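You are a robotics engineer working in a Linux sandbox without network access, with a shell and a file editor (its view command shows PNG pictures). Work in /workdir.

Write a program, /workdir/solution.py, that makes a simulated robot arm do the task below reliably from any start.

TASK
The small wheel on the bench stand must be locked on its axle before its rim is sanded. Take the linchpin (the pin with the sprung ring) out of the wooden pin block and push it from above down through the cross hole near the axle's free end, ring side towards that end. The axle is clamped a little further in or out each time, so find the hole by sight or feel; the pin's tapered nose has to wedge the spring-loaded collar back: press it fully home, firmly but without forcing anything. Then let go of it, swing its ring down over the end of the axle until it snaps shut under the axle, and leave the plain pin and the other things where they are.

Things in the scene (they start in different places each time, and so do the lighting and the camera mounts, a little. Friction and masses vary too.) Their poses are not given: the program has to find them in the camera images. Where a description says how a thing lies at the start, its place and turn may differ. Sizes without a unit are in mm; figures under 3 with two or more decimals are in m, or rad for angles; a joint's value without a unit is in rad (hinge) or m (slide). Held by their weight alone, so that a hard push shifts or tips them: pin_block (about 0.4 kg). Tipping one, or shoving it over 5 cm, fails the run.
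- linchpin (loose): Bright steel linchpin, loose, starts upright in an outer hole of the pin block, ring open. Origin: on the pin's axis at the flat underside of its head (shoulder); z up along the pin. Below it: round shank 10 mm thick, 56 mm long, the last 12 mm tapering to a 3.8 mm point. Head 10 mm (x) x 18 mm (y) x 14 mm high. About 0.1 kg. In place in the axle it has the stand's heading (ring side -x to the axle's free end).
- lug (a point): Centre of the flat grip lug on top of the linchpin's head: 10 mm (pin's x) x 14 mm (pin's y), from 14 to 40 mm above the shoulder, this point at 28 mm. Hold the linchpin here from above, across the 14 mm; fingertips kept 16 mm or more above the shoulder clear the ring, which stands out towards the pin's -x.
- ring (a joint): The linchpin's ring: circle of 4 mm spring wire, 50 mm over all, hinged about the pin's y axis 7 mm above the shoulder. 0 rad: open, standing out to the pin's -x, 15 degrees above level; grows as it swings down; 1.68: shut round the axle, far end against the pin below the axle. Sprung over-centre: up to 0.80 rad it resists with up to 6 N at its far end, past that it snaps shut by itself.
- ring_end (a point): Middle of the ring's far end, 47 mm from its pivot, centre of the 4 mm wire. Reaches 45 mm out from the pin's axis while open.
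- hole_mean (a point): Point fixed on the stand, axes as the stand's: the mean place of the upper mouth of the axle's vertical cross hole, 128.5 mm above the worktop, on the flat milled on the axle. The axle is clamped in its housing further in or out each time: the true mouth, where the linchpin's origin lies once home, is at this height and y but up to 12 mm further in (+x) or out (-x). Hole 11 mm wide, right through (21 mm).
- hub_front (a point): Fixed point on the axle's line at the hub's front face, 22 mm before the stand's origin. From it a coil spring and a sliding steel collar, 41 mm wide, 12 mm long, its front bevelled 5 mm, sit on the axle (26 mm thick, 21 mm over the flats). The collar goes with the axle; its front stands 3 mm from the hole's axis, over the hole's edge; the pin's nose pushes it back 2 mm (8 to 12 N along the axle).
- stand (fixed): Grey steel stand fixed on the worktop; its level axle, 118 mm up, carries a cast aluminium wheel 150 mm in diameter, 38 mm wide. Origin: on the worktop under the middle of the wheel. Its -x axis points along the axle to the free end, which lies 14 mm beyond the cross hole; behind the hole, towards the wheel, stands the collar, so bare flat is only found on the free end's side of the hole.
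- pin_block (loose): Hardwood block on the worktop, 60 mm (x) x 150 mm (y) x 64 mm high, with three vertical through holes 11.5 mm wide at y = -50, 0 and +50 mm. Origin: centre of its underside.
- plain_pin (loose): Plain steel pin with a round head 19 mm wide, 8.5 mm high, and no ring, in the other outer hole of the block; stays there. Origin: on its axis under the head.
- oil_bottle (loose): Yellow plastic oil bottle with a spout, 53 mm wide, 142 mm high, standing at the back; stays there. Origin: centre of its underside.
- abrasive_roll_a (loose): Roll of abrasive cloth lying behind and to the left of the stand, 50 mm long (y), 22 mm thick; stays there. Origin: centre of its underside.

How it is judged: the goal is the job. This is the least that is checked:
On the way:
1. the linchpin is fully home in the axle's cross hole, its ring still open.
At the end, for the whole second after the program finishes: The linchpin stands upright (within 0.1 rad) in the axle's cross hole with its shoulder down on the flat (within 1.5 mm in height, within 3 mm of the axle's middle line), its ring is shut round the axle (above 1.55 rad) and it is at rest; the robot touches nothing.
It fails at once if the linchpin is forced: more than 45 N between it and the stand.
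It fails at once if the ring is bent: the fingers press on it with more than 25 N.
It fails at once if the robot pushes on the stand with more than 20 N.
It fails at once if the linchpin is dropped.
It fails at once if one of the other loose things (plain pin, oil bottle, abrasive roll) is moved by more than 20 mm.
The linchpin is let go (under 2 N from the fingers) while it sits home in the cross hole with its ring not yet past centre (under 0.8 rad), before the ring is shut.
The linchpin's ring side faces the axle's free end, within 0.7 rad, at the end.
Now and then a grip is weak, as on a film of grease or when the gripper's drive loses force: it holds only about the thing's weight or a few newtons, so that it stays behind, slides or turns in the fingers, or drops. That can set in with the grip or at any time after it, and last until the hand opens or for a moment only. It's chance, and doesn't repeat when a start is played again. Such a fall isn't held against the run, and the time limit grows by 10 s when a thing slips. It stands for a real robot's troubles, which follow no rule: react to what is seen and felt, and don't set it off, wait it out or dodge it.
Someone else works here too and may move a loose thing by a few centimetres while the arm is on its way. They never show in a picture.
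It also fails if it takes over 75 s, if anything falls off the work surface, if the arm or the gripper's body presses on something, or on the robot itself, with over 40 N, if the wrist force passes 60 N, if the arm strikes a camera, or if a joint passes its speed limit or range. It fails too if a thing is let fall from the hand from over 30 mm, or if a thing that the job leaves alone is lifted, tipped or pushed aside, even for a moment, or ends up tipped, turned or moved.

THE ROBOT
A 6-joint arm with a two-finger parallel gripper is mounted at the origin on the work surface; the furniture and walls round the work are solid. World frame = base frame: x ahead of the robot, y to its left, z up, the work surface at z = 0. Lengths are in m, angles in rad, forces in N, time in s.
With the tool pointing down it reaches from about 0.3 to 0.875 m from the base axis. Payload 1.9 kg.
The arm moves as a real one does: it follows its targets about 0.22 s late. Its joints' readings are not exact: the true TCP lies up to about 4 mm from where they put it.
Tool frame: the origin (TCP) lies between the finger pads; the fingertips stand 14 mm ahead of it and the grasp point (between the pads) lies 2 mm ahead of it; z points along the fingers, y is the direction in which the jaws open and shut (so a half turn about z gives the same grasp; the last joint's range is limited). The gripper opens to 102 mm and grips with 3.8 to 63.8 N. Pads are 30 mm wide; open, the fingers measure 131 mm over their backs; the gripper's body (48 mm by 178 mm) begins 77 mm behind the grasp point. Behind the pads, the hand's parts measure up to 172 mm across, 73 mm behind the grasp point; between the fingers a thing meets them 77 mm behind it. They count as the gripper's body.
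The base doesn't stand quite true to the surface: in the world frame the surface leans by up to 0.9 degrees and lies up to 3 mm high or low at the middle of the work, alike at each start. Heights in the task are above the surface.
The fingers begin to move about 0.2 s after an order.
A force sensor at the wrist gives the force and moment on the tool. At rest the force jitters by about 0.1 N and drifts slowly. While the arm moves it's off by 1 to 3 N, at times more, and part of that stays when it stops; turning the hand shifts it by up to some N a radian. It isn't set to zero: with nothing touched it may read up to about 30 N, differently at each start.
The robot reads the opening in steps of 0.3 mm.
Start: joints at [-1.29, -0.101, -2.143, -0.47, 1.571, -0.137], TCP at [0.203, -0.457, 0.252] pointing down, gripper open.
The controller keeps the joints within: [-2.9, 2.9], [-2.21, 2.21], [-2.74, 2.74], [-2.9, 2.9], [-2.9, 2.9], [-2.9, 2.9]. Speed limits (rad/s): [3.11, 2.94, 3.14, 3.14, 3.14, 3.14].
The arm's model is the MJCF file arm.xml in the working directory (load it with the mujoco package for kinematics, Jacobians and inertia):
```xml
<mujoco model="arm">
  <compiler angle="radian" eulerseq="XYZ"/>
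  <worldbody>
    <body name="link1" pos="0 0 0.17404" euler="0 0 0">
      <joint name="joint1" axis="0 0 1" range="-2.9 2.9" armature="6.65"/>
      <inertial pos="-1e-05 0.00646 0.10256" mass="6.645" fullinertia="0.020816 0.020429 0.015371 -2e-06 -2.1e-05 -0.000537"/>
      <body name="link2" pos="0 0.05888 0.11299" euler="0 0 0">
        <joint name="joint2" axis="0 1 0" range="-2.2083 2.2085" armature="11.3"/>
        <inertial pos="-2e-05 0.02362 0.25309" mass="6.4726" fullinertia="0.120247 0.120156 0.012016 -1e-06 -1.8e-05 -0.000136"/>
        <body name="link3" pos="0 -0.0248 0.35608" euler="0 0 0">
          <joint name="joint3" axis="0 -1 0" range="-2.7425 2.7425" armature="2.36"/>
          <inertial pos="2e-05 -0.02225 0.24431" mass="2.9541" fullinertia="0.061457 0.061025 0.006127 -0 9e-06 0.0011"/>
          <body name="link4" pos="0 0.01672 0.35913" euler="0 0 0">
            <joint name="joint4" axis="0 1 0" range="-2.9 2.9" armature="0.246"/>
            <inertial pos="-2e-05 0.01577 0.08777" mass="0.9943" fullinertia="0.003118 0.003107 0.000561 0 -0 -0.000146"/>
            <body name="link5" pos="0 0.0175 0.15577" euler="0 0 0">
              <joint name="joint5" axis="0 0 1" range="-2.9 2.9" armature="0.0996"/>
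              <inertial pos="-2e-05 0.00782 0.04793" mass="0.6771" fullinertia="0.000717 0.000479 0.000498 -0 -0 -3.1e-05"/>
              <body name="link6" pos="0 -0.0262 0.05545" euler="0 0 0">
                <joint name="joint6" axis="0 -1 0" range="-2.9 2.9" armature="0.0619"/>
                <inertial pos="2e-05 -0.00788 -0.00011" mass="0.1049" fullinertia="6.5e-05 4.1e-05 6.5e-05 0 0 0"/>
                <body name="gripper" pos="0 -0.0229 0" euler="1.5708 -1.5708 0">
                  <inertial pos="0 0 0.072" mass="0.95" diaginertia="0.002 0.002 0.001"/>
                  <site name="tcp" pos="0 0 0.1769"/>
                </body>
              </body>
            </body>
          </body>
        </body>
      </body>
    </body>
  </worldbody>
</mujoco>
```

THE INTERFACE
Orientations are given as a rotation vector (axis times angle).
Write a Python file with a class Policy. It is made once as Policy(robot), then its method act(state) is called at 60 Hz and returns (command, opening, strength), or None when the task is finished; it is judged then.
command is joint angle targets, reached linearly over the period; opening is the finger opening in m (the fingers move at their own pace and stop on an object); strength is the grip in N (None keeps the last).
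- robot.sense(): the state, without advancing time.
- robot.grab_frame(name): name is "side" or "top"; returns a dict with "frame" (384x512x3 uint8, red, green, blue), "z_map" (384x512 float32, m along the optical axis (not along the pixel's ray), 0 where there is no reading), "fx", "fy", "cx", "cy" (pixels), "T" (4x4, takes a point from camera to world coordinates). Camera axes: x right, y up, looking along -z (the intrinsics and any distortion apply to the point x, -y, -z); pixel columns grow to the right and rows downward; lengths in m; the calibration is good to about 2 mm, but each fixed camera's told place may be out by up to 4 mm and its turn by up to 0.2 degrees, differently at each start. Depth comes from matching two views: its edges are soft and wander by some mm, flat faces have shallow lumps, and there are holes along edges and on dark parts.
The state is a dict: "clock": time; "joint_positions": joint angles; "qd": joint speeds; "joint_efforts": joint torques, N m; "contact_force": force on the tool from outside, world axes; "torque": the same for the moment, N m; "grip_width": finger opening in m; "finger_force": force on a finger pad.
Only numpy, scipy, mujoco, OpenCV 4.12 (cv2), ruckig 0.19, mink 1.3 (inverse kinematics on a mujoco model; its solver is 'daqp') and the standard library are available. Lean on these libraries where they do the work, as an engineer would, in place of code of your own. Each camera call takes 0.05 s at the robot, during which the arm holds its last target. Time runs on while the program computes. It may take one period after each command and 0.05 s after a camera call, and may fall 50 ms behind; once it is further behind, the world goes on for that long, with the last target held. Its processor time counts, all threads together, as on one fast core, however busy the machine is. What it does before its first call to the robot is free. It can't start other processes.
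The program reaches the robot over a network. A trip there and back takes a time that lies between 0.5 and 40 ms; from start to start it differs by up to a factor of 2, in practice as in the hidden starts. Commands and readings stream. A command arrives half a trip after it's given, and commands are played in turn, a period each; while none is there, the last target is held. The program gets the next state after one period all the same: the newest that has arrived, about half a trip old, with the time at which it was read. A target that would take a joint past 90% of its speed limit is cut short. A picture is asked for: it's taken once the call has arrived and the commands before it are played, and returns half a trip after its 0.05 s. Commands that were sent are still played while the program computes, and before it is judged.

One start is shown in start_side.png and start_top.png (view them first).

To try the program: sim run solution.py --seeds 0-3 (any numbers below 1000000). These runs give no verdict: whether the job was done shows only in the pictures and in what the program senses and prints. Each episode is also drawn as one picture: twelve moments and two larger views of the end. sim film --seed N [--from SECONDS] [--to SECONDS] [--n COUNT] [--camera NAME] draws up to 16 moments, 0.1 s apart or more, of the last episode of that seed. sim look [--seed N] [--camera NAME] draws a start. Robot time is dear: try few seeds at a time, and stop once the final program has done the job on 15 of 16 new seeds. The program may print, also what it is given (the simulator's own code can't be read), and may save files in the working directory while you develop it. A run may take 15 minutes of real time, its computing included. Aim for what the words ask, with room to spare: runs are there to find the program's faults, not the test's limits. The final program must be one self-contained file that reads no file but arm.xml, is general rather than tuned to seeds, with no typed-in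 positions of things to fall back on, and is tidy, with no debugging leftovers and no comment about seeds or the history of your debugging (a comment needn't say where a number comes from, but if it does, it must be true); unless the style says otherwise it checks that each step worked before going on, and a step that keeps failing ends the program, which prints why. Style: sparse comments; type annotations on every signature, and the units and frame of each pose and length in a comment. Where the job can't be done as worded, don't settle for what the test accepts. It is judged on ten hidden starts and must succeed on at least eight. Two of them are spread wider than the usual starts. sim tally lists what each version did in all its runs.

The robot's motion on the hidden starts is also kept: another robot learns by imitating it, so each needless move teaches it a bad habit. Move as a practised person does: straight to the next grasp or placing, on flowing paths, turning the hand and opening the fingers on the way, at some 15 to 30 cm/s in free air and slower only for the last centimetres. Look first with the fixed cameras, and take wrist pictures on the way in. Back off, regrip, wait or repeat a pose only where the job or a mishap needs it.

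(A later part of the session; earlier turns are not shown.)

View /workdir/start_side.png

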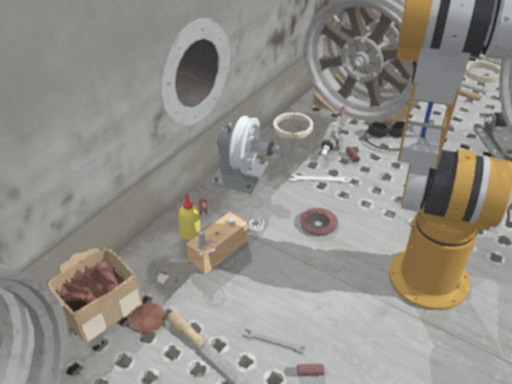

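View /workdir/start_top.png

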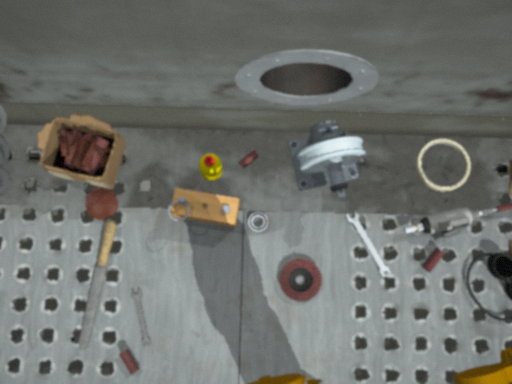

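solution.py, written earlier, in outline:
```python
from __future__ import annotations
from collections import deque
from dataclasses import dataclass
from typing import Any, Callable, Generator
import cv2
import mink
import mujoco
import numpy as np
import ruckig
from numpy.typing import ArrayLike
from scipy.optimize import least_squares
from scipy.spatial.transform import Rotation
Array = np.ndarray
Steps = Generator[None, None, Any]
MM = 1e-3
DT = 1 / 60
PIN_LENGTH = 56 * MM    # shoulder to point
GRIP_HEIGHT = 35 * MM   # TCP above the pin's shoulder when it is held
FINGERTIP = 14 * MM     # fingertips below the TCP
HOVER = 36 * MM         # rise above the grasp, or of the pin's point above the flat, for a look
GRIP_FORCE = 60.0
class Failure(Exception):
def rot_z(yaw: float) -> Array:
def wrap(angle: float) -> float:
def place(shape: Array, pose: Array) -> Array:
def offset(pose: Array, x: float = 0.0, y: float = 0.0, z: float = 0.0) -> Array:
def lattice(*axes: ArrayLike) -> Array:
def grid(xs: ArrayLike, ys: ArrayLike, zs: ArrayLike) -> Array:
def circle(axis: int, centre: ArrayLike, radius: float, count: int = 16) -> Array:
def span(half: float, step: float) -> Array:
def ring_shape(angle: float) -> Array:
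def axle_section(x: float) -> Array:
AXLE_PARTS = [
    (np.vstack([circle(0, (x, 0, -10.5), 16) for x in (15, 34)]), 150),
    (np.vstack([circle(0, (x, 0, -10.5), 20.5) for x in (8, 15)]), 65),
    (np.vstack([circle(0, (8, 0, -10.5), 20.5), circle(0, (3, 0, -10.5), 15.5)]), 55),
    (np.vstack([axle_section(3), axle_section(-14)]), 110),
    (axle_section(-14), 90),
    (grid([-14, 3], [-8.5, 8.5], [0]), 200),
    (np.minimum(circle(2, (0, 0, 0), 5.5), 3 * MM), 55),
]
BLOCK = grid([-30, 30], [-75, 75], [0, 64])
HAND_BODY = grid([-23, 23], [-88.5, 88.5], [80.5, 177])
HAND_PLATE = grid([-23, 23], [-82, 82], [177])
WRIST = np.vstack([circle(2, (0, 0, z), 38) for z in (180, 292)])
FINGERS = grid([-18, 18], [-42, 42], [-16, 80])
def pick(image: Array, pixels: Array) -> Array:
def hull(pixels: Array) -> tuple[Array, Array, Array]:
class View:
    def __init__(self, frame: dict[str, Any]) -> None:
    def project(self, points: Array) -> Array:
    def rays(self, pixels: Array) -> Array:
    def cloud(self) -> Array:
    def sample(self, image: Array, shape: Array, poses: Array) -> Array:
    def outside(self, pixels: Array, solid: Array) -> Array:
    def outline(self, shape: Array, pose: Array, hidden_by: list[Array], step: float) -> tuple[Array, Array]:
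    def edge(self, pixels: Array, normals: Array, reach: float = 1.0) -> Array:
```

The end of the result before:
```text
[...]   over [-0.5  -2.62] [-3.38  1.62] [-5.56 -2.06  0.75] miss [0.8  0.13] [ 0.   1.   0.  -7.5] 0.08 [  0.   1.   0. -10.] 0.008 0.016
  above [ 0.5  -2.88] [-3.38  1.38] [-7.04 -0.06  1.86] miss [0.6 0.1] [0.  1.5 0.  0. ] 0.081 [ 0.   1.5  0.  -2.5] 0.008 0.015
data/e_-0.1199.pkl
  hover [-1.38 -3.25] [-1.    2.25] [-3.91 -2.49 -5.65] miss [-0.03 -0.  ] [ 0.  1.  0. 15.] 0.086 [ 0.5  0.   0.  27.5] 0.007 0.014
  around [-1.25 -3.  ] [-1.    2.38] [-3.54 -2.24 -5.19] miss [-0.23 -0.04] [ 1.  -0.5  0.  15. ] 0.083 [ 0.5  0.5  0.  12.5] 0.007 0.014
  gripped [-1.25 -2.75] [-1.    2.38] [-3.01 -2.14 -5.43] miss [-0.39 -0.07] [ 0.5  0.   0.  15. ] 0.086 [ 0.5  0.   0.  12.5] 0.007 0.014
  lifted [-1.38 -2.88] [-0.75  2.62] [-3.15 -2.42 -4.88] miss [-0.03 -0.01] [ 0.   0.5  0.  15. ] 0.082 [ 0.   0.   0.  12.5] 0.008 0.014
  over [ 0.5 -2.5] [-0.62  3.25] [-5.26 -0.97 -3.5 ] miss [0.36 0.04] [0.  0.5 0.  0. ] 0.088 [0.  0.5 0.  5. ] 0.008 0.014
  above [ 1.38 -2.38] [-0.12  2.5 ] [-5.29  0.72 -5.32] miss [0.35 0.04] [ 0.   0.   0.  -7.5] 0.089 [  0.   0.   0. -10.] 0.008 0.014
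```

```bash
cd /workdir; cat > dev/go.sh <<'E'
#!/bin/bash
cd /workdir; cat solution.py dev/tail.py > dev/logged.py; sim run dev/logged.py --seeds $1 | tee -a dev/runs.txt
E
chmod +x dev/go.sh; dev/go.sh 0-3
cat > dev/show.py <<'E'
import sys; sys.path.insert(0,'.')
from solution import *
import pickle
np.set_printoptions(precision=1,suppress=True,linewidth=200,floatmode='fixed')
log,pics,ex=pickle.load(open(sys.argv[1],'rb')); n=int(sys.argv[3])
for w,st,tg,p,f,o in [l for l in log if any(k in l[0] for k in sys.argv[2].split(','))][::n]:
    ref=ex['pin'] if ('grasp' in w or 'carry' in w or 'hole' not in ex) else ex['hole']; R=rot_z(ref[3])
    print(w[:8],'%.2f'%st['clock'],(p-ref)[:3]@R*1e3,(tg-p)[:3]@R*1e3,f@R,'%.1f %.1f'%(st['grip_width']*1e3,st['finger_force']))
E
```

```text
seed 0: ran (18.87 s, 0.12 s of it while the program computed)
  peaks (forces smoothed over 0.04 s; joint_speed as a share of its limit): {'wrist_N': 24.74, 'joint_speed': 0.27}
  printed:
    0.0 approach_pin w=101.9 ff=0 | 3.9 grasp_pin w=39.9 ff=0 | 5.2 carry_pin w=13.6 ff=60 | 8.3 insert_pin w=13.3 ff=60 | 14.0 release_pin w=13.3 ff=60 | 14.3 shut_ring w=18.2 ff=0 | 17.5  w=5.9 ff=0 | FILE /workdir/data/r_1.3347.pkl
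seed 1: ran (17.88 s, 0.12 s of it while the program computed)
  peaks (forces smoothed over 0.04 s; joint_speed as a share of its limit): {'wrist_N': 25.9, 'joint_speed': 0.46}
  printed:
    0.0 approach_pin w=101.9 ff=0 | 3.5 grasp_pin w=39.9 ff=0 | 4.7 carry_pin w=13.6 ff=60 | 7.1 insert_pin w=13.6 ff=60 | 13.0 release_pin w=13.6 ff=60 | 13.3 shut_ring w=18.4 ff=0 | 16.5  w=5.9 ff=0 | FILE /workdir/data/r_1.2224.pkl
seed 2: ran (18.75 s, 0.12 s of it while the program computed)
  peaks (forces smoothed over 0.04 s; joint_speed as a share of its limit): {'wrist_N': 23.98, 'joint_speed': 0.26}
  printed:
    0.0 approach_pin w=101.9 ff=0 | 4.0 grasp_pin w=39.9 ff=0 | 5.2 carry_pin w=13.6 ff=60 | 8.1 insert_pin w=13.3 ff=60 | 13.9 release_pin w=13.3 ff=60 | 14.2 shut_ring w=18.2 ff=0 | 17.3  w=5.9 ff=0 | FILE /workdir/data/r_1.1417.pkl
seed 3: ran (9.97 s, 0.12 s of it while the program computed)
  peaks (forces smoothed over 0.04 s; joint_speed as a share of its limit): {'wrist_N': 3.58, 'joint_speed': 0.29}
  printed:
    0.0 approach_pin w=101.9 ff=0 | 4.0 grasp_pin w=39.9 ff=0 | 5.2 carry_pin w=13.6 ff=60 | Stopped: the linchpin is no longer in the hand
    8.4  w=0.5 ff=0 | FILE /workdir/data/r_1.1516.pkl
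seed 0 drawn, picture: /workdir/pics/film_15_0.png
seed 1 drawn, picture: /workdir/pics/film_15_1.png
seed 2 drawn, picture: /workdir/pics/film_15_2.png
seed 3 drawn, picture: /workdir/pics/film_15_3.png
4 run
```

```bash
cd /workdir; python dev/show.py data/r_1.3347.pkl grasp,insert,release,shut 6; python dev/show.py data/r_1.1516.pkl grasp,carry 4
```

View /workdir/pics/film_15_3.png

View /workdir/pics/film_15_1.png

```text
grasp_pi 2.81 [ -34.4 -169.0  190.8] [15.1 69.8 -1.4] [  1.8  10.7 -18.9] 39.9 0.0
grasp_pi 2.91 [ -28.0 -139.8  190.8] [15.2 69.8 -2.8] [  1.5   8.9 -17.4] 39.9 0.0
grasp_pi 3.01 [ -21.6 -110.5  190.6] [14.9 68.5 -9.5] [  0.5   8.3 -17.1] 39.9 0.0
grasp_pi 3.11 [-15.0 -81.3 189.1] [ 13.3  61.7 -22.5] [  1.1  12.0 -16.5] 39.9 0.0
grasp_pi 3.21 [ -8.8 -53.6 183.1] [ 10.4  48.8 -35.7] [  0.5   9.2 -16.9] 39.9 0.0
grasp_pi 3.31 [ -4.1 -30.3 170.6] [  7.2  32.5 -43.3] [  1.6   9.8 -16.8] 39.9 0.0
grasp_pi 3.41 [ -1.0 -13.5 153.3] [  4.4  17.1 -45.8] [ -0.1   9.5 -17.0] 39.9 0.0
grasp_pi 3.51 [  1.0  -3.5 134.3] [  2.4   7.1 -43.8] [  0.8  10.8 -18.6] 39.9 0.0
grasp_pi 3.61 [  2.4   1.4 115.9] [  1.0   2.2 -35.3] [  0.5  10.1 -18.3] 39.9 0.0
grasp_pi 3.71 [ 2.5  3.0 99.0] [  0.9   0.7 -21.5] [  0.3   8.9 -17.9] 39.9 0.0
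grasp_pi 3.81 [ 2.3  3.4 87.3] [ 1.1  0.2 -9.9] [  0.8   9.2 -18.0] 39.9 0.0
grasp_pi 3.91 [ 2.7  3.6 82.0] [ 0.7 -0.0 -4.5] [  0.8   9.8 -18.1] 39.9 0.0
grasp_pi 4.12 [ 3.6  4.1 79.6] [-0.6 -0.9 -2.5] [-0.3  0.1  0.6] 39.9 0.0
grasp_pi 4.22 [ 3.5  4.0 78.8] [-2.5 -3.0 -5.1] [-0.1 -0.0  0.7] 39.9 0.0
grasp_pi 4.33 [ 2.7  3.5 77.5] [ -2.7  -3.5 -11.9] [-0.2  0.2  0.4] 39.9 0.0
grasp_pi 4.42 [ 1.4  2.4 74.3] [ -1.4  -2.4 -18.5] [-0.8  0.3  0.8] 39.9 0.0
grasp_pi 4.53 [ 0.7  1.3 67.5] [ -0.7  -1.3 -21.7] [-0.1  0.5  0.6] 39.9 0.0
grasp_pi 4.62 [ 0.2  0.6 58.1] [ -0.2  -0.6 -19.9] [ 0.2 -0.0  0.4] 39.9 0.0
grasp_pi 4.72 [-0.2  0.0 48.3] [  0.2  -0.0 -13.0] [-0.3 -0.6  0.7] 39.9 0.0
grasp_pi 4.83 [-0.5 -0.3 40.6] [ 0.5  0.3 -5.6] [-0.3 -0.3 -0.2] 39.9 0.0
grasp_pi 4.92 [-0.5 -0.3 36.8] [ 0.5  0.3 -1.8] [ 0.0 -0.0  0.2] 39.9 0.0
grasp_pi 5.03 [-0.0 -0.0 36.1] [ 0.0  0.0 -1.1] [-0.1 -0.0  0.3] 39.9 0.0
grasp_pi 5.12 [ 0.2  0.2 36.1] [-0.2 -0.2 -1.1] [-0.5 -0.1  0.5] 23.6 0.0
insert_p 5.99 [-145.3  373.9   47.3] [-1.1 -0.4 51.0] [0.7 0.5 0.0] 13.3 59.9
insert_p 6.09 [-145.3  373.9   69.0] [ 0.4 -4.6 47.2] [ 0.0  0.8 -0.5] 13.3 59.9
insert_p 6.19 [-145.4  373.2   90.1] [  4.8 -15.1  37.4] [-0.9 -0.4  0.5] 13.3 59.9
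insert_p 6.29 [-144.2  369.2  108.3] [ 11.0 -29.7  23.9] [-1.5 -0.6  0.4] 13.3 59.9
insert_p 6.39 [-140.6  359.4  121.2] [ 17.0 -44.2  11.6] [-0.5  0.4 -0.5] 13.3 59.9
insert_p 6.49 [-133.8  343.6  129.1] [ 20.5 -54.3   3.7] [-1.2  0.5 -0.5] 13.3 59.9
insert_p 6.59 [-125.3  322.0  132.1] [ 22.4 -58.7   0.7] [-1.3 -1.2 -0.9] 13.3 59.9
insert_p 6.69 [-115.5  297.7  133.3] [ 23.0 -60.4  -0.5] [1.5 0.8 0.0] 13.3 59.9
insert_p 6.79 [-105.3  272.3  133.8] [ 23.1 -61.1  -1.0] [-0.2 -0.5 -0.6] 13.3 59.9
insert_p 6.89 [-94.9 246.6 134.1] [ 23.1 -61.4  -1.3] [ 0.7 -0.1  1.2] 13.3 59.9
insert_p 6.99 [-84.6 220.7 134.2] [ 23.1 -61.5  -1.4] [0.0 0.0 0.2] 13.3 59.9
insert_p 7.09 [-74.2 194.8 134.2] [ 23.1 -61.6  -1.4] [-0.6  0.3  0.5] 13.3 59.9
insert_p 7.19 [-63.9 168.8 134.2] [ 23.1 -61.6  -1.4] [-0.6  1.5  1.1] 13.3 59.9
insert_p 7.29 [-53.5 142.8 134.2] [ 23.1 -61.7  -1.4] [-0.6  0.3 -1.3] 13.3 59.9
insert_p 7.39 [-43.2 116.9 134.2] [ 23.1 -61.7  -1.4] [0.2 0.9 0.6] 13.3 59.9
insert_p 7.49 [-33.5  90.8 133.8] [ 22.9 -59.4  -1.0] [-0.9  1.5  0.0] 13.3 59.9
insert_p 7.59 [-23.7  65.1 133.6] [ 20.2 -51.6  -0.8] [ 0.4  1.0 -1.4] 13.3 59.9
insert_p 7.69 [-14.8  41.6 133.3] [ 15.4 -38.5  -0.5] [-0.8 -0.3 -0.6] 13.3 59.9
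insert_p 7.79 [ -7.7  22.6 132.9] [  9.8 -23.1  -0.1] [-0.1  0.4 -0.2] 13.3 59.9
insert_p 7.89 [ -2.9  10.1 132.8] [  5.1 -10.9   0.0] [0.6 0.7 0.2] 13.3 59.9
insert_p 7.99 [ -0.2   4.0 132.8] [ 2.4 -4.8  0.0] [-0.2 -0.2 -0.7] 13.3 59.9
insert_p 8.09 [  1.0   1.8 132.8] [ 1.2 -2.6  0.0] [ 0.2  1.0 -0.6] 13.3 59.9
insert_p 8.19 [  1.5   0.9 132.9] [ 0.7 -1.7 -0.1] [ 0.0  0.8 -0.4] 13.3 59.9
insert_p 8.41 [  2.0  -0.1 132.9] [ 0.2 -0.7 -0.1] [ 0.1 -0.3  0.0] 13.3 59.9
insert_p 8.51 [  2.1  -0.4 132.8] [-0.0 -0.4 -1.7] [-0.0 -0.1 -0.0] 13.3 59.9
insert_p 8.61 [  2.4  -0.6 132.9] [-0.8 -0.1 -7.2] [-0.0 -0.3 -0.4] 13.3 59.9
insert_p 8.71 [  2.9  -0.6 131.9] [ -2.0   0.2 -14.0] [ 0.2 -0.5  0.4] 13.3 59.9
insert_p 8.81 [  2.3  -0.6 126.9] [ -2.0   0.4 -16.9] [ 0.9  0.1 -0.1] 13.3 59.9
insert_p 8.91 [  1.3  -0.6 119.7] [ -1.7   0.5 -16.7] [-0.0 -0.8 -0.3] 13.3 59.9
insert_p 9.01 [  0.5  -0.6 112.0] [ -1.2   0.6 -12.7] [ 0.2 -0.8  0.7] 13.3 59.9
insert_p 9.11 [ -0.2  -0.6 105.4] [-0.5  0.6 -8.0] [-0.3 -0.8 -0.1] 13.3 59.9
insert_p 9.21 [ -0.5  -0.6 101.1] [-0.1  0.6 -5.1] [ 0.1 -0.7 -0.4] 13.3 59.9
insert_p 9.31 [-0.5 -0.5 98.7] [-0.2  0.6 -4.2] [ 0.2 -0.3 -0.1] 13.3 59.9
insert_p 9.41 [-0.4 -0.3 97.1] [-0.2  0.3 -3.9] [-0.1 -0.1  0.1] 13.3 59.9
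insert_p 9.51 [-0.5 -0.1 95.5] [-0.1  0.2 -3.7] [ 0.0 -0.3 -0.2] 13.3 59.9
insert_p 9.61 [-0.5 -0.1 93.9] [-0.1  0.1 -3.6] [ 0.5 -0.2  0.1] 13.3 59.9
insert_p 9.71 [-0.5 -0.0 92.4] [-0.0  0.0 -3.4] [ 0.2 -0.5 -0.1] 13.3 59.9
insert_p 9.81 [-0.5  0.0 90.9] [-0.0  0.0 -3.4] [-0.0 -0.4 -0.1] 13.3 59.9
insert_p 9.91 [-0.5  0.0 89.5] [-0.0  0.0 -3.4] [-0.3 -0.4  0.4] 13.3 59.9
insert_p 10.01 [ 0.1  0.0 88.9] [-0.6  0.0 -4.0] [-1.2 -0.4  5.0] 13.3 59.9
insert_p 10.11 [ 0.6  0.0 88.3] [-1.2  0.0 -4.4] [-1.8 -0.4  9.2] 13.3 59.9
insert_p 10.21 [-0.1 -0.1 86.2] [-0.5  0.1 -3.5] [ 1.5 -1.2  1.3] 13.3 59.9
insert_p 10.31 [ 0.1 -0.2 85.0] [-0.6  0.1 -3.5] [ 2.2 -2.9  3.3] 13.3 59.9
insert_p 10.41 [ 0.1 -0.2 83.9] [-0.6  0.1 -3.7] [ 2.2 -3.1  4.0] 13.3 59.9
insert_p 10.51 [ 0.2 -0.3 82.7] [-0.5  0.0 -3.7] [ 2.8 -3.8  5.0] 13.3 59.9
insert_p 10.61 [ 0.3 -0.3 81.6] [-0.6 -0.1 -3.6] [ 3.0 -4.6  6.4] 13.3 59.9
insert_p 10.71 [ 0.6 -0.4 80.8] [-0.8 -0.2 -3.8] [ 2.6 -5.0  9.1] 13.3 59.9
insert_p 10.81 [ 1.0 -0.4 80.1] [-1.1 -0.3 -4.0] [ 1.5 -5.7 10.9] 13.3 59.9
insert_p 10.91 [ 1.3 -0.5 79.4] [-1.3 -0.4 -4.2] [ 1.2 -5.6 12.9] 13.3 59.9
insert_p 11.01 [ 1.6 -0.7 78.9] [-1.6 -0.3 -4.4] [ 0.4 -5.6 14.5] 13.3 59.9
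insert_p 11.11 [ 1.9 -0.9 78.4] [-1.9 -0.3 -4.5] [-0.3 -5.6 15.9] 13.3 59.9
insert_p 11.21 [ 2.2 -1.1 78.0] [-2.2 -0.3 -4.6] [-1.1 -5.4 17.3] 13.3 59.9
insert_p 11.31 [ 2.0 -1.2 76.9] [-1.9 -0.3 -4.2] [-0.6 -5.9 13.0] 13.3 59.9
insert_p 11.41 [ 1.4 -1.4 75.5] [-1.3 -0.3 -5.7] [ 1.3 -6.0 11.4] 13.3 60.0
insert_p 11.51 [ 1.8 -1.6 74.8] [-1.5 -0.3 -9.0] [ 0.7 -5.4 12.0] 13.3 59.9
insert_p 11.61 [ 1.8 -1.8 72.5] [ -1.5  -0.3 -10.7] [ 0.5 -5.4 12.5] 13.3 59.9
insert_p 11.71 [ 1.8 -1.9 69.1] [ -1.4  -0.3 -11.2] [ 0.8 -5.8 12.7] 13.3 59.9
insert_p 11.81 [ 1.9 -2.0 65.2] [ -1.3  -0.4 -11.4] [ 1.0 -5.1 12.1] 13.3 59.9
insert_p 11.91 [ 2.0 -2.2 61.2] [ -1.3  -0.4 -11.4] [ 1.5 -4.9 11.7] 13.3 59.9
insert_p 12.01 [ 2.1 -2.2 57.3] [ -1.3  -0.4 -11.4] [ 1.4 -4.5 11.8] 13.3 59.9
insert_p 12.11 [ 2.6 -2.3 53.8] [ -1.8  -0.5 -12.0] [ 1.4 -3.8 14.9] 13.3 59.9
insert_p 12.21 [ 2.8 -2.4 49.8] [ -1.8  -0.5 -10.4] [ 2.5 -4.1 13.2] 13.3 59.9
insert_p 12.31 [ 2.8 -2.4 45.9] [-1.8 -0.6 -7.3] [ 2.2 -3.3 13.4] 13.3 59.9
insert_p 12.41 [ 2.8 -2.5 43.2] [-1.8 -0.6 -5.3] [ 2.2 -3.0 13.2] 13.3 59.9
insert_p 12.51 [ 2.9 -2.5 41.7] [-1.8 -0.7 -4.5] [ 2.2 -2.5 13.4] 13.3 59.9
insert_p 12.61 [ 2.9 -2.5 40.7] [-1.8 -0.7 -4.2] [ 2.2 -2.4 13.2] 13.3 59.9
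insert_p 12.71 [ 2.9 -2.5 39.9] [-1.7 -0.8 -3.8] [ 2.2 -2.6 13.0] 13.3 59.9
insert_p 12.81 [ 2.9 -2.6 39.2] [-1.7 -0.8 -3.5] [ 2.1 -1.9 12.9] 13.3 59.9
insert_p 12.91 [ 3.0 -2.6 38.6] [-1.7 -0.9 -3.4] [ 1.6 -2.1 13.7] 13.3 59.9
insert_p 13.01 [ 2.9 -2.6 38.0] [-1.6 -0.9 -3.3] [ 2.0 -2.1 13.2] 13.3 59.9
insert_p 13.11 [ 2.9 -2.6 37.5] [-1.6 -1.0 -3.2] [ 1.6 -1.6 12.9] 13.3 59.9
insert_p 13.21 [ 2.9 -2.6 37.0] [-1.6 -1.0 -3.1] [ 1.4 -1.6 12.9] 13.3 59.9
insert_p 13.31 [ 2.9 -2.6 36.5] [-1.5 -1.0 -3.1] [ 1.3 -1.6 12.4] 13.3 59.9
insert_p 13.41 [ 2.9 -2.6 36.1] [-1.5 -1.0 -3.1] [ 1.4 -1.5 12.5] 13.3 59.9
insert_p 13.51 [ 2.9 -2.7 35.6] [-1.5 -1.1 -3.1] [ 0.8 -1.4 12.5] 13.3 59.9
insert_p 13.61 [ 2.9 -2.7 35.1] [-1.5 -1.1 -3.1] [ 1.2 -1.2 12.3] 13.3 59.9
insert_p 13.71 [ 2.9 -2.7 34.6] [-1.5 -1.1 -3.1] [ 1.2 -1.1 12.4] 13.3 59.9
insert_p 13.81 [ 2.9 -2.7 34.1] [-1.5 -1.1 -3.1] [ 1.1 -1.3 12.4] 13.3 59.9
insert_p 13.91 [ 3.1 -2.6 33.8] [-1.6 -1.1 -3.2] [-1.3 -0.8 16.0] 13.3 59.9
insert_p 14.01 [ 3.3 -2.6 33.7] [-1.9 -1.2 -3.3] [-5.1 -0.6 20.8] 13.3 59.9
release_ 14.11 [ 3.4 -2.6 33.7] [-2.1 -1.2 -2.7] [-7.3 -0.2 23.6] 13.3 59.9
release_ 14.21 [ 3.4 -2.6 33.6] [-2.1 -1.2 -1.6] [-7.8 -0.3 24.7] 13.3 59.9
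shut_rin 14.31 [ 1.7 -2.5 31.8] [-0.4 -1.4  0.3] [ 0.0 -0.1  1.0] 20.5 0.0
shut_rin 14.41 [ 0.3 -2.5 30.4] [ 1.0 -1.3  3.9] [ 0.1 -0.2  1.0] 25.3 0.0
shut_rin 14.51 [-0.1 -2.9 30.3] [ 0.8 -0.9  9.4] [ 0.2 -0.1  1.1] 25.9 0.0
shut_rin 14.61 [-0.2 -3.3 32.6] [-4.6  0.0 10.2] [ 0.2 -0.3  0.6] 26.1 0.0
shut_rin 14.71 [-0.5 -3.5 37.6] [-16.1   1.3   5.4] [ 0.3 -0.2  0.7] 26.1 0.0
shut_rin 14.81 [-4.7 -3.4 41.7] [-24.8   2.5   1.3] [1.0 0.0 2.1] 26.1 0.0
shut_rin 14.91 [-14.6  -3.0  42.6] [-22.8   2.9   0.3] [-0.3 -0.8 -0.9] 26.1 0.0
shut_rin 15.01 [-25.2  -1.8  43.3] [-13.7   1.8  -1.5] [-1.2  0.0 -0.4] 17.7 0.0
shut_rin 15.11 [-32.5  -0.8  43.8] [-6.5  0.8 -6.4] [-1.4  0.7  0.5] 7.4 0.0
shut_rin 15.21 [-36.1  -0.3  42.2] [ -2.9   0.3 -10.7] [-0.6  0.5  0.3] 6.1 0.0
shut_rin 15.31 [-37.5  -0.1  38.5] [ -1.5   0.1 -13.0] [-0.7  0.4 -0.2] 6.1 0.0
shut_rin 15.41 [-38.4  -0.1  32.7] [ -0.6   0.1 -13.2] [ 0.1 -0.2  0.4] 5.9 0.0
shut_rin 15.51 [-38.8  -0.1  26.8] [ -0.2   0.1 -13.3] [-3.7  0.2  4.1] 5.9 2.2
shut_rin 15.61 [-38.9   0.0  21.0] [ -0.1  -0.0 -13.5] [-3.7  0.2  4.8] 5.9 2.4
shut_rin 15.71 [-38.8   0.0  15.2] [ -0.2  -0.0 -13.7] [-2.9  0.9  4.7] 5.9 2.4
shut_rin 15.81 [-38.4   0.0   9.8] [ -0.6  -0.0 -14.2] [-0.7  0.4  4.4] 5.9 2.3
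shut_rin 15.91 [-37.7  -0.1   4.5] [ -1.3   0.1 -13.3] [ 3.0 -0.3  4.3] 5.9 2.3
shut_rin 16.01 [-38.2  -0.2  -1.7] [-0.8  0.2 -8.3] [ 2.3 -1.3  3.1] 5.9 1.4
shut_rin 16.11 [-40.4  -0.1  -8.0] [ 1.4  0.1 -2.0] [-0.3  0.5 -0.4] 5.9 0.0
shut_rin 16.21 [-40.2  -0.0  -9.9] [ 1.2  0.0 -0.1] [-0.3  0.2 -0.5] 5.9 0.0
shut_rin 16.31 [-39.5  -0.0  -9.8] [ 0.5  0.0 -0.2] [-0.3 -0.0 -0.0] 5.9 0.0
shut_rin 16.41 [-39.1  -0.0  -9.5] [ 0.0  0.0 -0.2] [-0.7 -0.1  0.0] 5.9 0.0
shut_rin 16.51 [-39.0   0.0  -9.6] [-0.8 -0.0  4.2] [-0.6  0.3 -0.2] 5.9 0.0
shut_rin 16.61 [-39.2   0.0  -9.3] [-2.9 -0.0 16.7] [-0.4  0.2 -0.4] 5.9 0.0
shut_rin 16.71 [-41.4   0.0  -6.2] [-4.2 -0.0 32.3] [-1.0  0.7 -0.8] 5.9 0.0
shut_rin 16.81 [-43.7   0.1   4.0] [-5.4 -0.1 41.7] [-0.6  0.5 -0.7] 5.9 0.0
shut_rin 16.91 [-45.5   0.1  20.5] [-6.6 -0.1 42.0] [ 0.7  0.3 -0.4] 5.9 0.0
shut_rin 17.01 [-47.7   0.1  39.1] [-6.0 -0.1 32.1] [-0.2 -0.2  0.1] 5.9 0.0
shut_rin 17.11 [-49.7   0.1  55.9] [-4.3 -0.1 17.1] [0.1 0.1 1.6] 5.9 0.0
shut_rin 17.21 [-51.3   0.1  66.7] [-2.7 -0.1  6.3] [-0.3  0.2  0.4] 5.9 0.0
shut_rin 17.31 [-52.8   0.2  70.7] [-1.2 -0.2  2.3] [-0.6  0.1  0.1] 5.9 0.0
shut_rin 17.41 [-53.9   0.2  71.1] [-0.1 -0.2  1.9] [-0.2  0.1 -0.5] 5.9 0.0
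grasp_pi 2.89 [ -52.4 -173.4  189.6] [20.6 68.6 -1.6] [ 4.1 -0.6 -0.6] 39.9 0.0
grasp_pi 2.96 [ -46.6 -154.3  189.5] [20.6 68.6 -2.1] [ 4.0 -0.5 -0.9] 39.9 0.0
grasp_pi 3.02 [ -40.8 -135.2  189.5] [20.7 68.6 -4.4] [ 3.5 -0.4  0.1] 39.9 0.0
grasp_pi 3.09 [ -35.0 -116.1  189.3] [20.4 67.6 -9.7] [ 1.6 -1.2  0.2] 39.9 0.0
grasp_pi 3.16 [-29.0 -96.9 188.6] [ 19.3  64.4 -17.9] [ 2.5  0.9 -0.1] 39.9 0.0
grasp_pi 3.23 [-23.1 -78.0 186.4] [ 17.3  58.2 -27.5] [ 3.5 -0.7  0.4] 39.9 0.0
grasp_pi 3.29 [-17.6 -60.0 181.7] [ 14.6  49.6 -35.9] [4.7 0.6 0.3] 39.9 0.0
grasp_pi 3.36 [-12.8 -43.8 174.1] [ 11.7  39.3 -41.6] [ 4.3 -0.9  0.6] 39.9 0.0
grasp_pi 3.42 [ -9.0 -30.1 163.8] [  8.7  28.3 -44.7] [3.4 0.4 0.7] 39.9 0.0
grasp_pi 3.49 [ -6.2 -19.4 151.8] [  6.0  18.4 -45.9] [3.8 1.0 0.8] 39.9 0.0
grasp_pi 3.56 [ -4.2 -11.7 139.0] [  4.0  10.7 -45.0] [3.4 1.7 0.4] 39.9 0.0
grasp_pi 3.62 [ -2.4  -6.6 126.5] [  2.3   5.6 -41.8] [4.0 0.5 0.4] 39.9 0.0
grasp_pi 3.69 [ -1.3  -3.6 114.3] [  1.2   2.6 -35.4] [4.5 0.6 0.6] 39.9 0.0
grasp_pi 3.76 [ -1.0  -2.2 102.6] [  0.9   1.2 -26.3] [4.5 0.6 0.6] 39.9 0.0
grasp_pi 3.83 [-1.1 -1.6 92.8] [  1.0   0.6 -17.1] [ 4.9  1.0 -0.4] 39.9 0.0
grasp_pi 3.89 [-1.2 -1.4 85.6] [ 1.1  0.4 -9.9] [ 3.7  0.6 -0.7] 39.9 0.0
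grasp_pi 3.96 [-1.0 -1.2 81.4] [ 0.8  0.2 -5.7] [4.2 0.5 0.1] 39.9 0.0
grasp_pi 4.03 [-0.5 -1.0 79.5] [ 0.4 -0.0 -3.8] [ 0.2 -0.5  0.2] 39.9 0.0
grasp_pi 4.22 [ 0.2 -0.7 77.8] [-0.2  0.1 -2.5] [ 0.2 -0.1  0.4] 39.9 0.0
grasp_pi 4.28 [ 0.1 -0.7 77.3] [-0.1  0.7 -3.6] [-0.0  0.0  0.5] 39.9 0.0
grasp_pi 4.35 [ 0.2 -0.7 76.8] [-0.2  0.7 -7.0] [-0.4 -0.5  0.3] 39.9 0.0
grasp_pi 4.42 [ 0.3 -0.4 75.9] [ -0.3   0.4 -11.9] [-0.3 -0.3  0.7] 39.9 0.0
grasp_pi 4.48 [ 0.6 -0.1 74.1] [ -0.6   0.1 -16.8] [-0.3 -0.0  1.2] 39.9 0.0
grasp_pi 4.55 [ 0.6  0.2 70.7] [ -0.6  -0.2 -20.1] [-0.4  0.4  0.7] 39.9 0.0
grasp_pi 4.62 [ 0.5  0.2 65.6] [ -0.5  -0.2 -21.3] [-0.0  0.0  0.9] 39.9 0.0
grasp_pi 4.68 [ 0.2  0.0 59.4] [ -0.2  -0.0 -20.3] [ 0.2 -0.1  0.8] 39.9 0.0
grasp_pi 4.75 [-0.0 -0.1 52.9] [  0.0   0.1 -16.7] [0.2 0.3 0.1] 39.9 0.0
grasp_pi 4.82 [-0.3 -0.2 46.7] [  0.3   0.2 -11.6] [-0.2 -0.1 -0.5] 39.9 0.0
grasp_pi 4.88 [-0.5 -0.3 41.6] [ 0.5  0.3 -6.6] [-0.3  0.7 -0.6] 39.9 0.0
grasp_pi 4.95 [-0.6 -0.4 38.2] [ 0.6  0.4 -3.2] [-0.5 -0.0 -0.6] 39.9 0.0
grasp_pi 5.02 [-0.4 -0.3 36.6] [ 0.4  0.3 -1.6] [-0.3 -0.2 -0.4] 39.9 0.0
grasp_pi 5.08 [-0.1 -0.1 36.1] [ 0.1  0.1 -1.1] [ 0.3 -0.5  0.1] 39.9 0.0
grasp_pi 5.15 [ 0.2  0.0 36.1] [-0.2 -0.0 -1.1] [ 0.3 -0.3  0.2] 35.1 0.0
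grasp_pi 5.22 [ 0.3  0.1 36.1] [-0.3 -0.1 -1.1] [-0.1 -0.2  0.1] 19.2 0.0
carry_pi 5.28 [ 0.3  0.2 36.0] [-0.3 -0.2 -0.9] [ 0.2 -0.3  0.4] 13.3 59.8
carry_pi 5.35 [ 0.4  0.2 35.9] [-0.4 -0.2  0.2] [-0.4 -0.6  2.7] 13.3 59.8
carry_pi 5.42 [ 0.4  0.2 35.9] [-0.4 -0.2  3.4] [-0.8 -0.9  3.7] 13.3 59.8
carry_pi 5.48 [ 0.2  0.5 35.9] [-0.3 -0.5  9.6] [0.2 2.4 0.9] 13.8 11.0
carry_pi 5.55 [-0.4  0.2 36.2] [ 0.1 -0.2 18.6] [ 0.7  2.4 -0.6] 14.1 6.3
carry_pi 5.62 [-1.3 -0.3 38.2] [ 0.9  0.4 28.9] [ 0.3  2.1 -0.8] 14.1 6.1
carry_pi 5.68 [-1.7 -0.6 43.3] [ 1.1  0.7 37.8] [-0.2  1.4 -0.3] 14.1 6.1
carry_pi 5.75 [-1.4 -0.7 51.8] [ 0.7  0.8 44.0] [-0.3  0.9  0.4] 13.3 5.7
carry_pi 5.82 [-1.1 -0.6 62.7] [ 0.2  0.7 47.7] [ 0.2 -0.7 -0.7] 3.3 0.0
carry_pi 5.88 [-0.8 -0.4 75.3] [-0.3  0.6 49.8] [-0.8  0.9  0.0] 0.8 0.0
carry_pi 5.95 [-0.6 -0.2 89.0] [-0.7  0.4 50.7] [-0.6  0.7  0.4] 0.5 0.0
```

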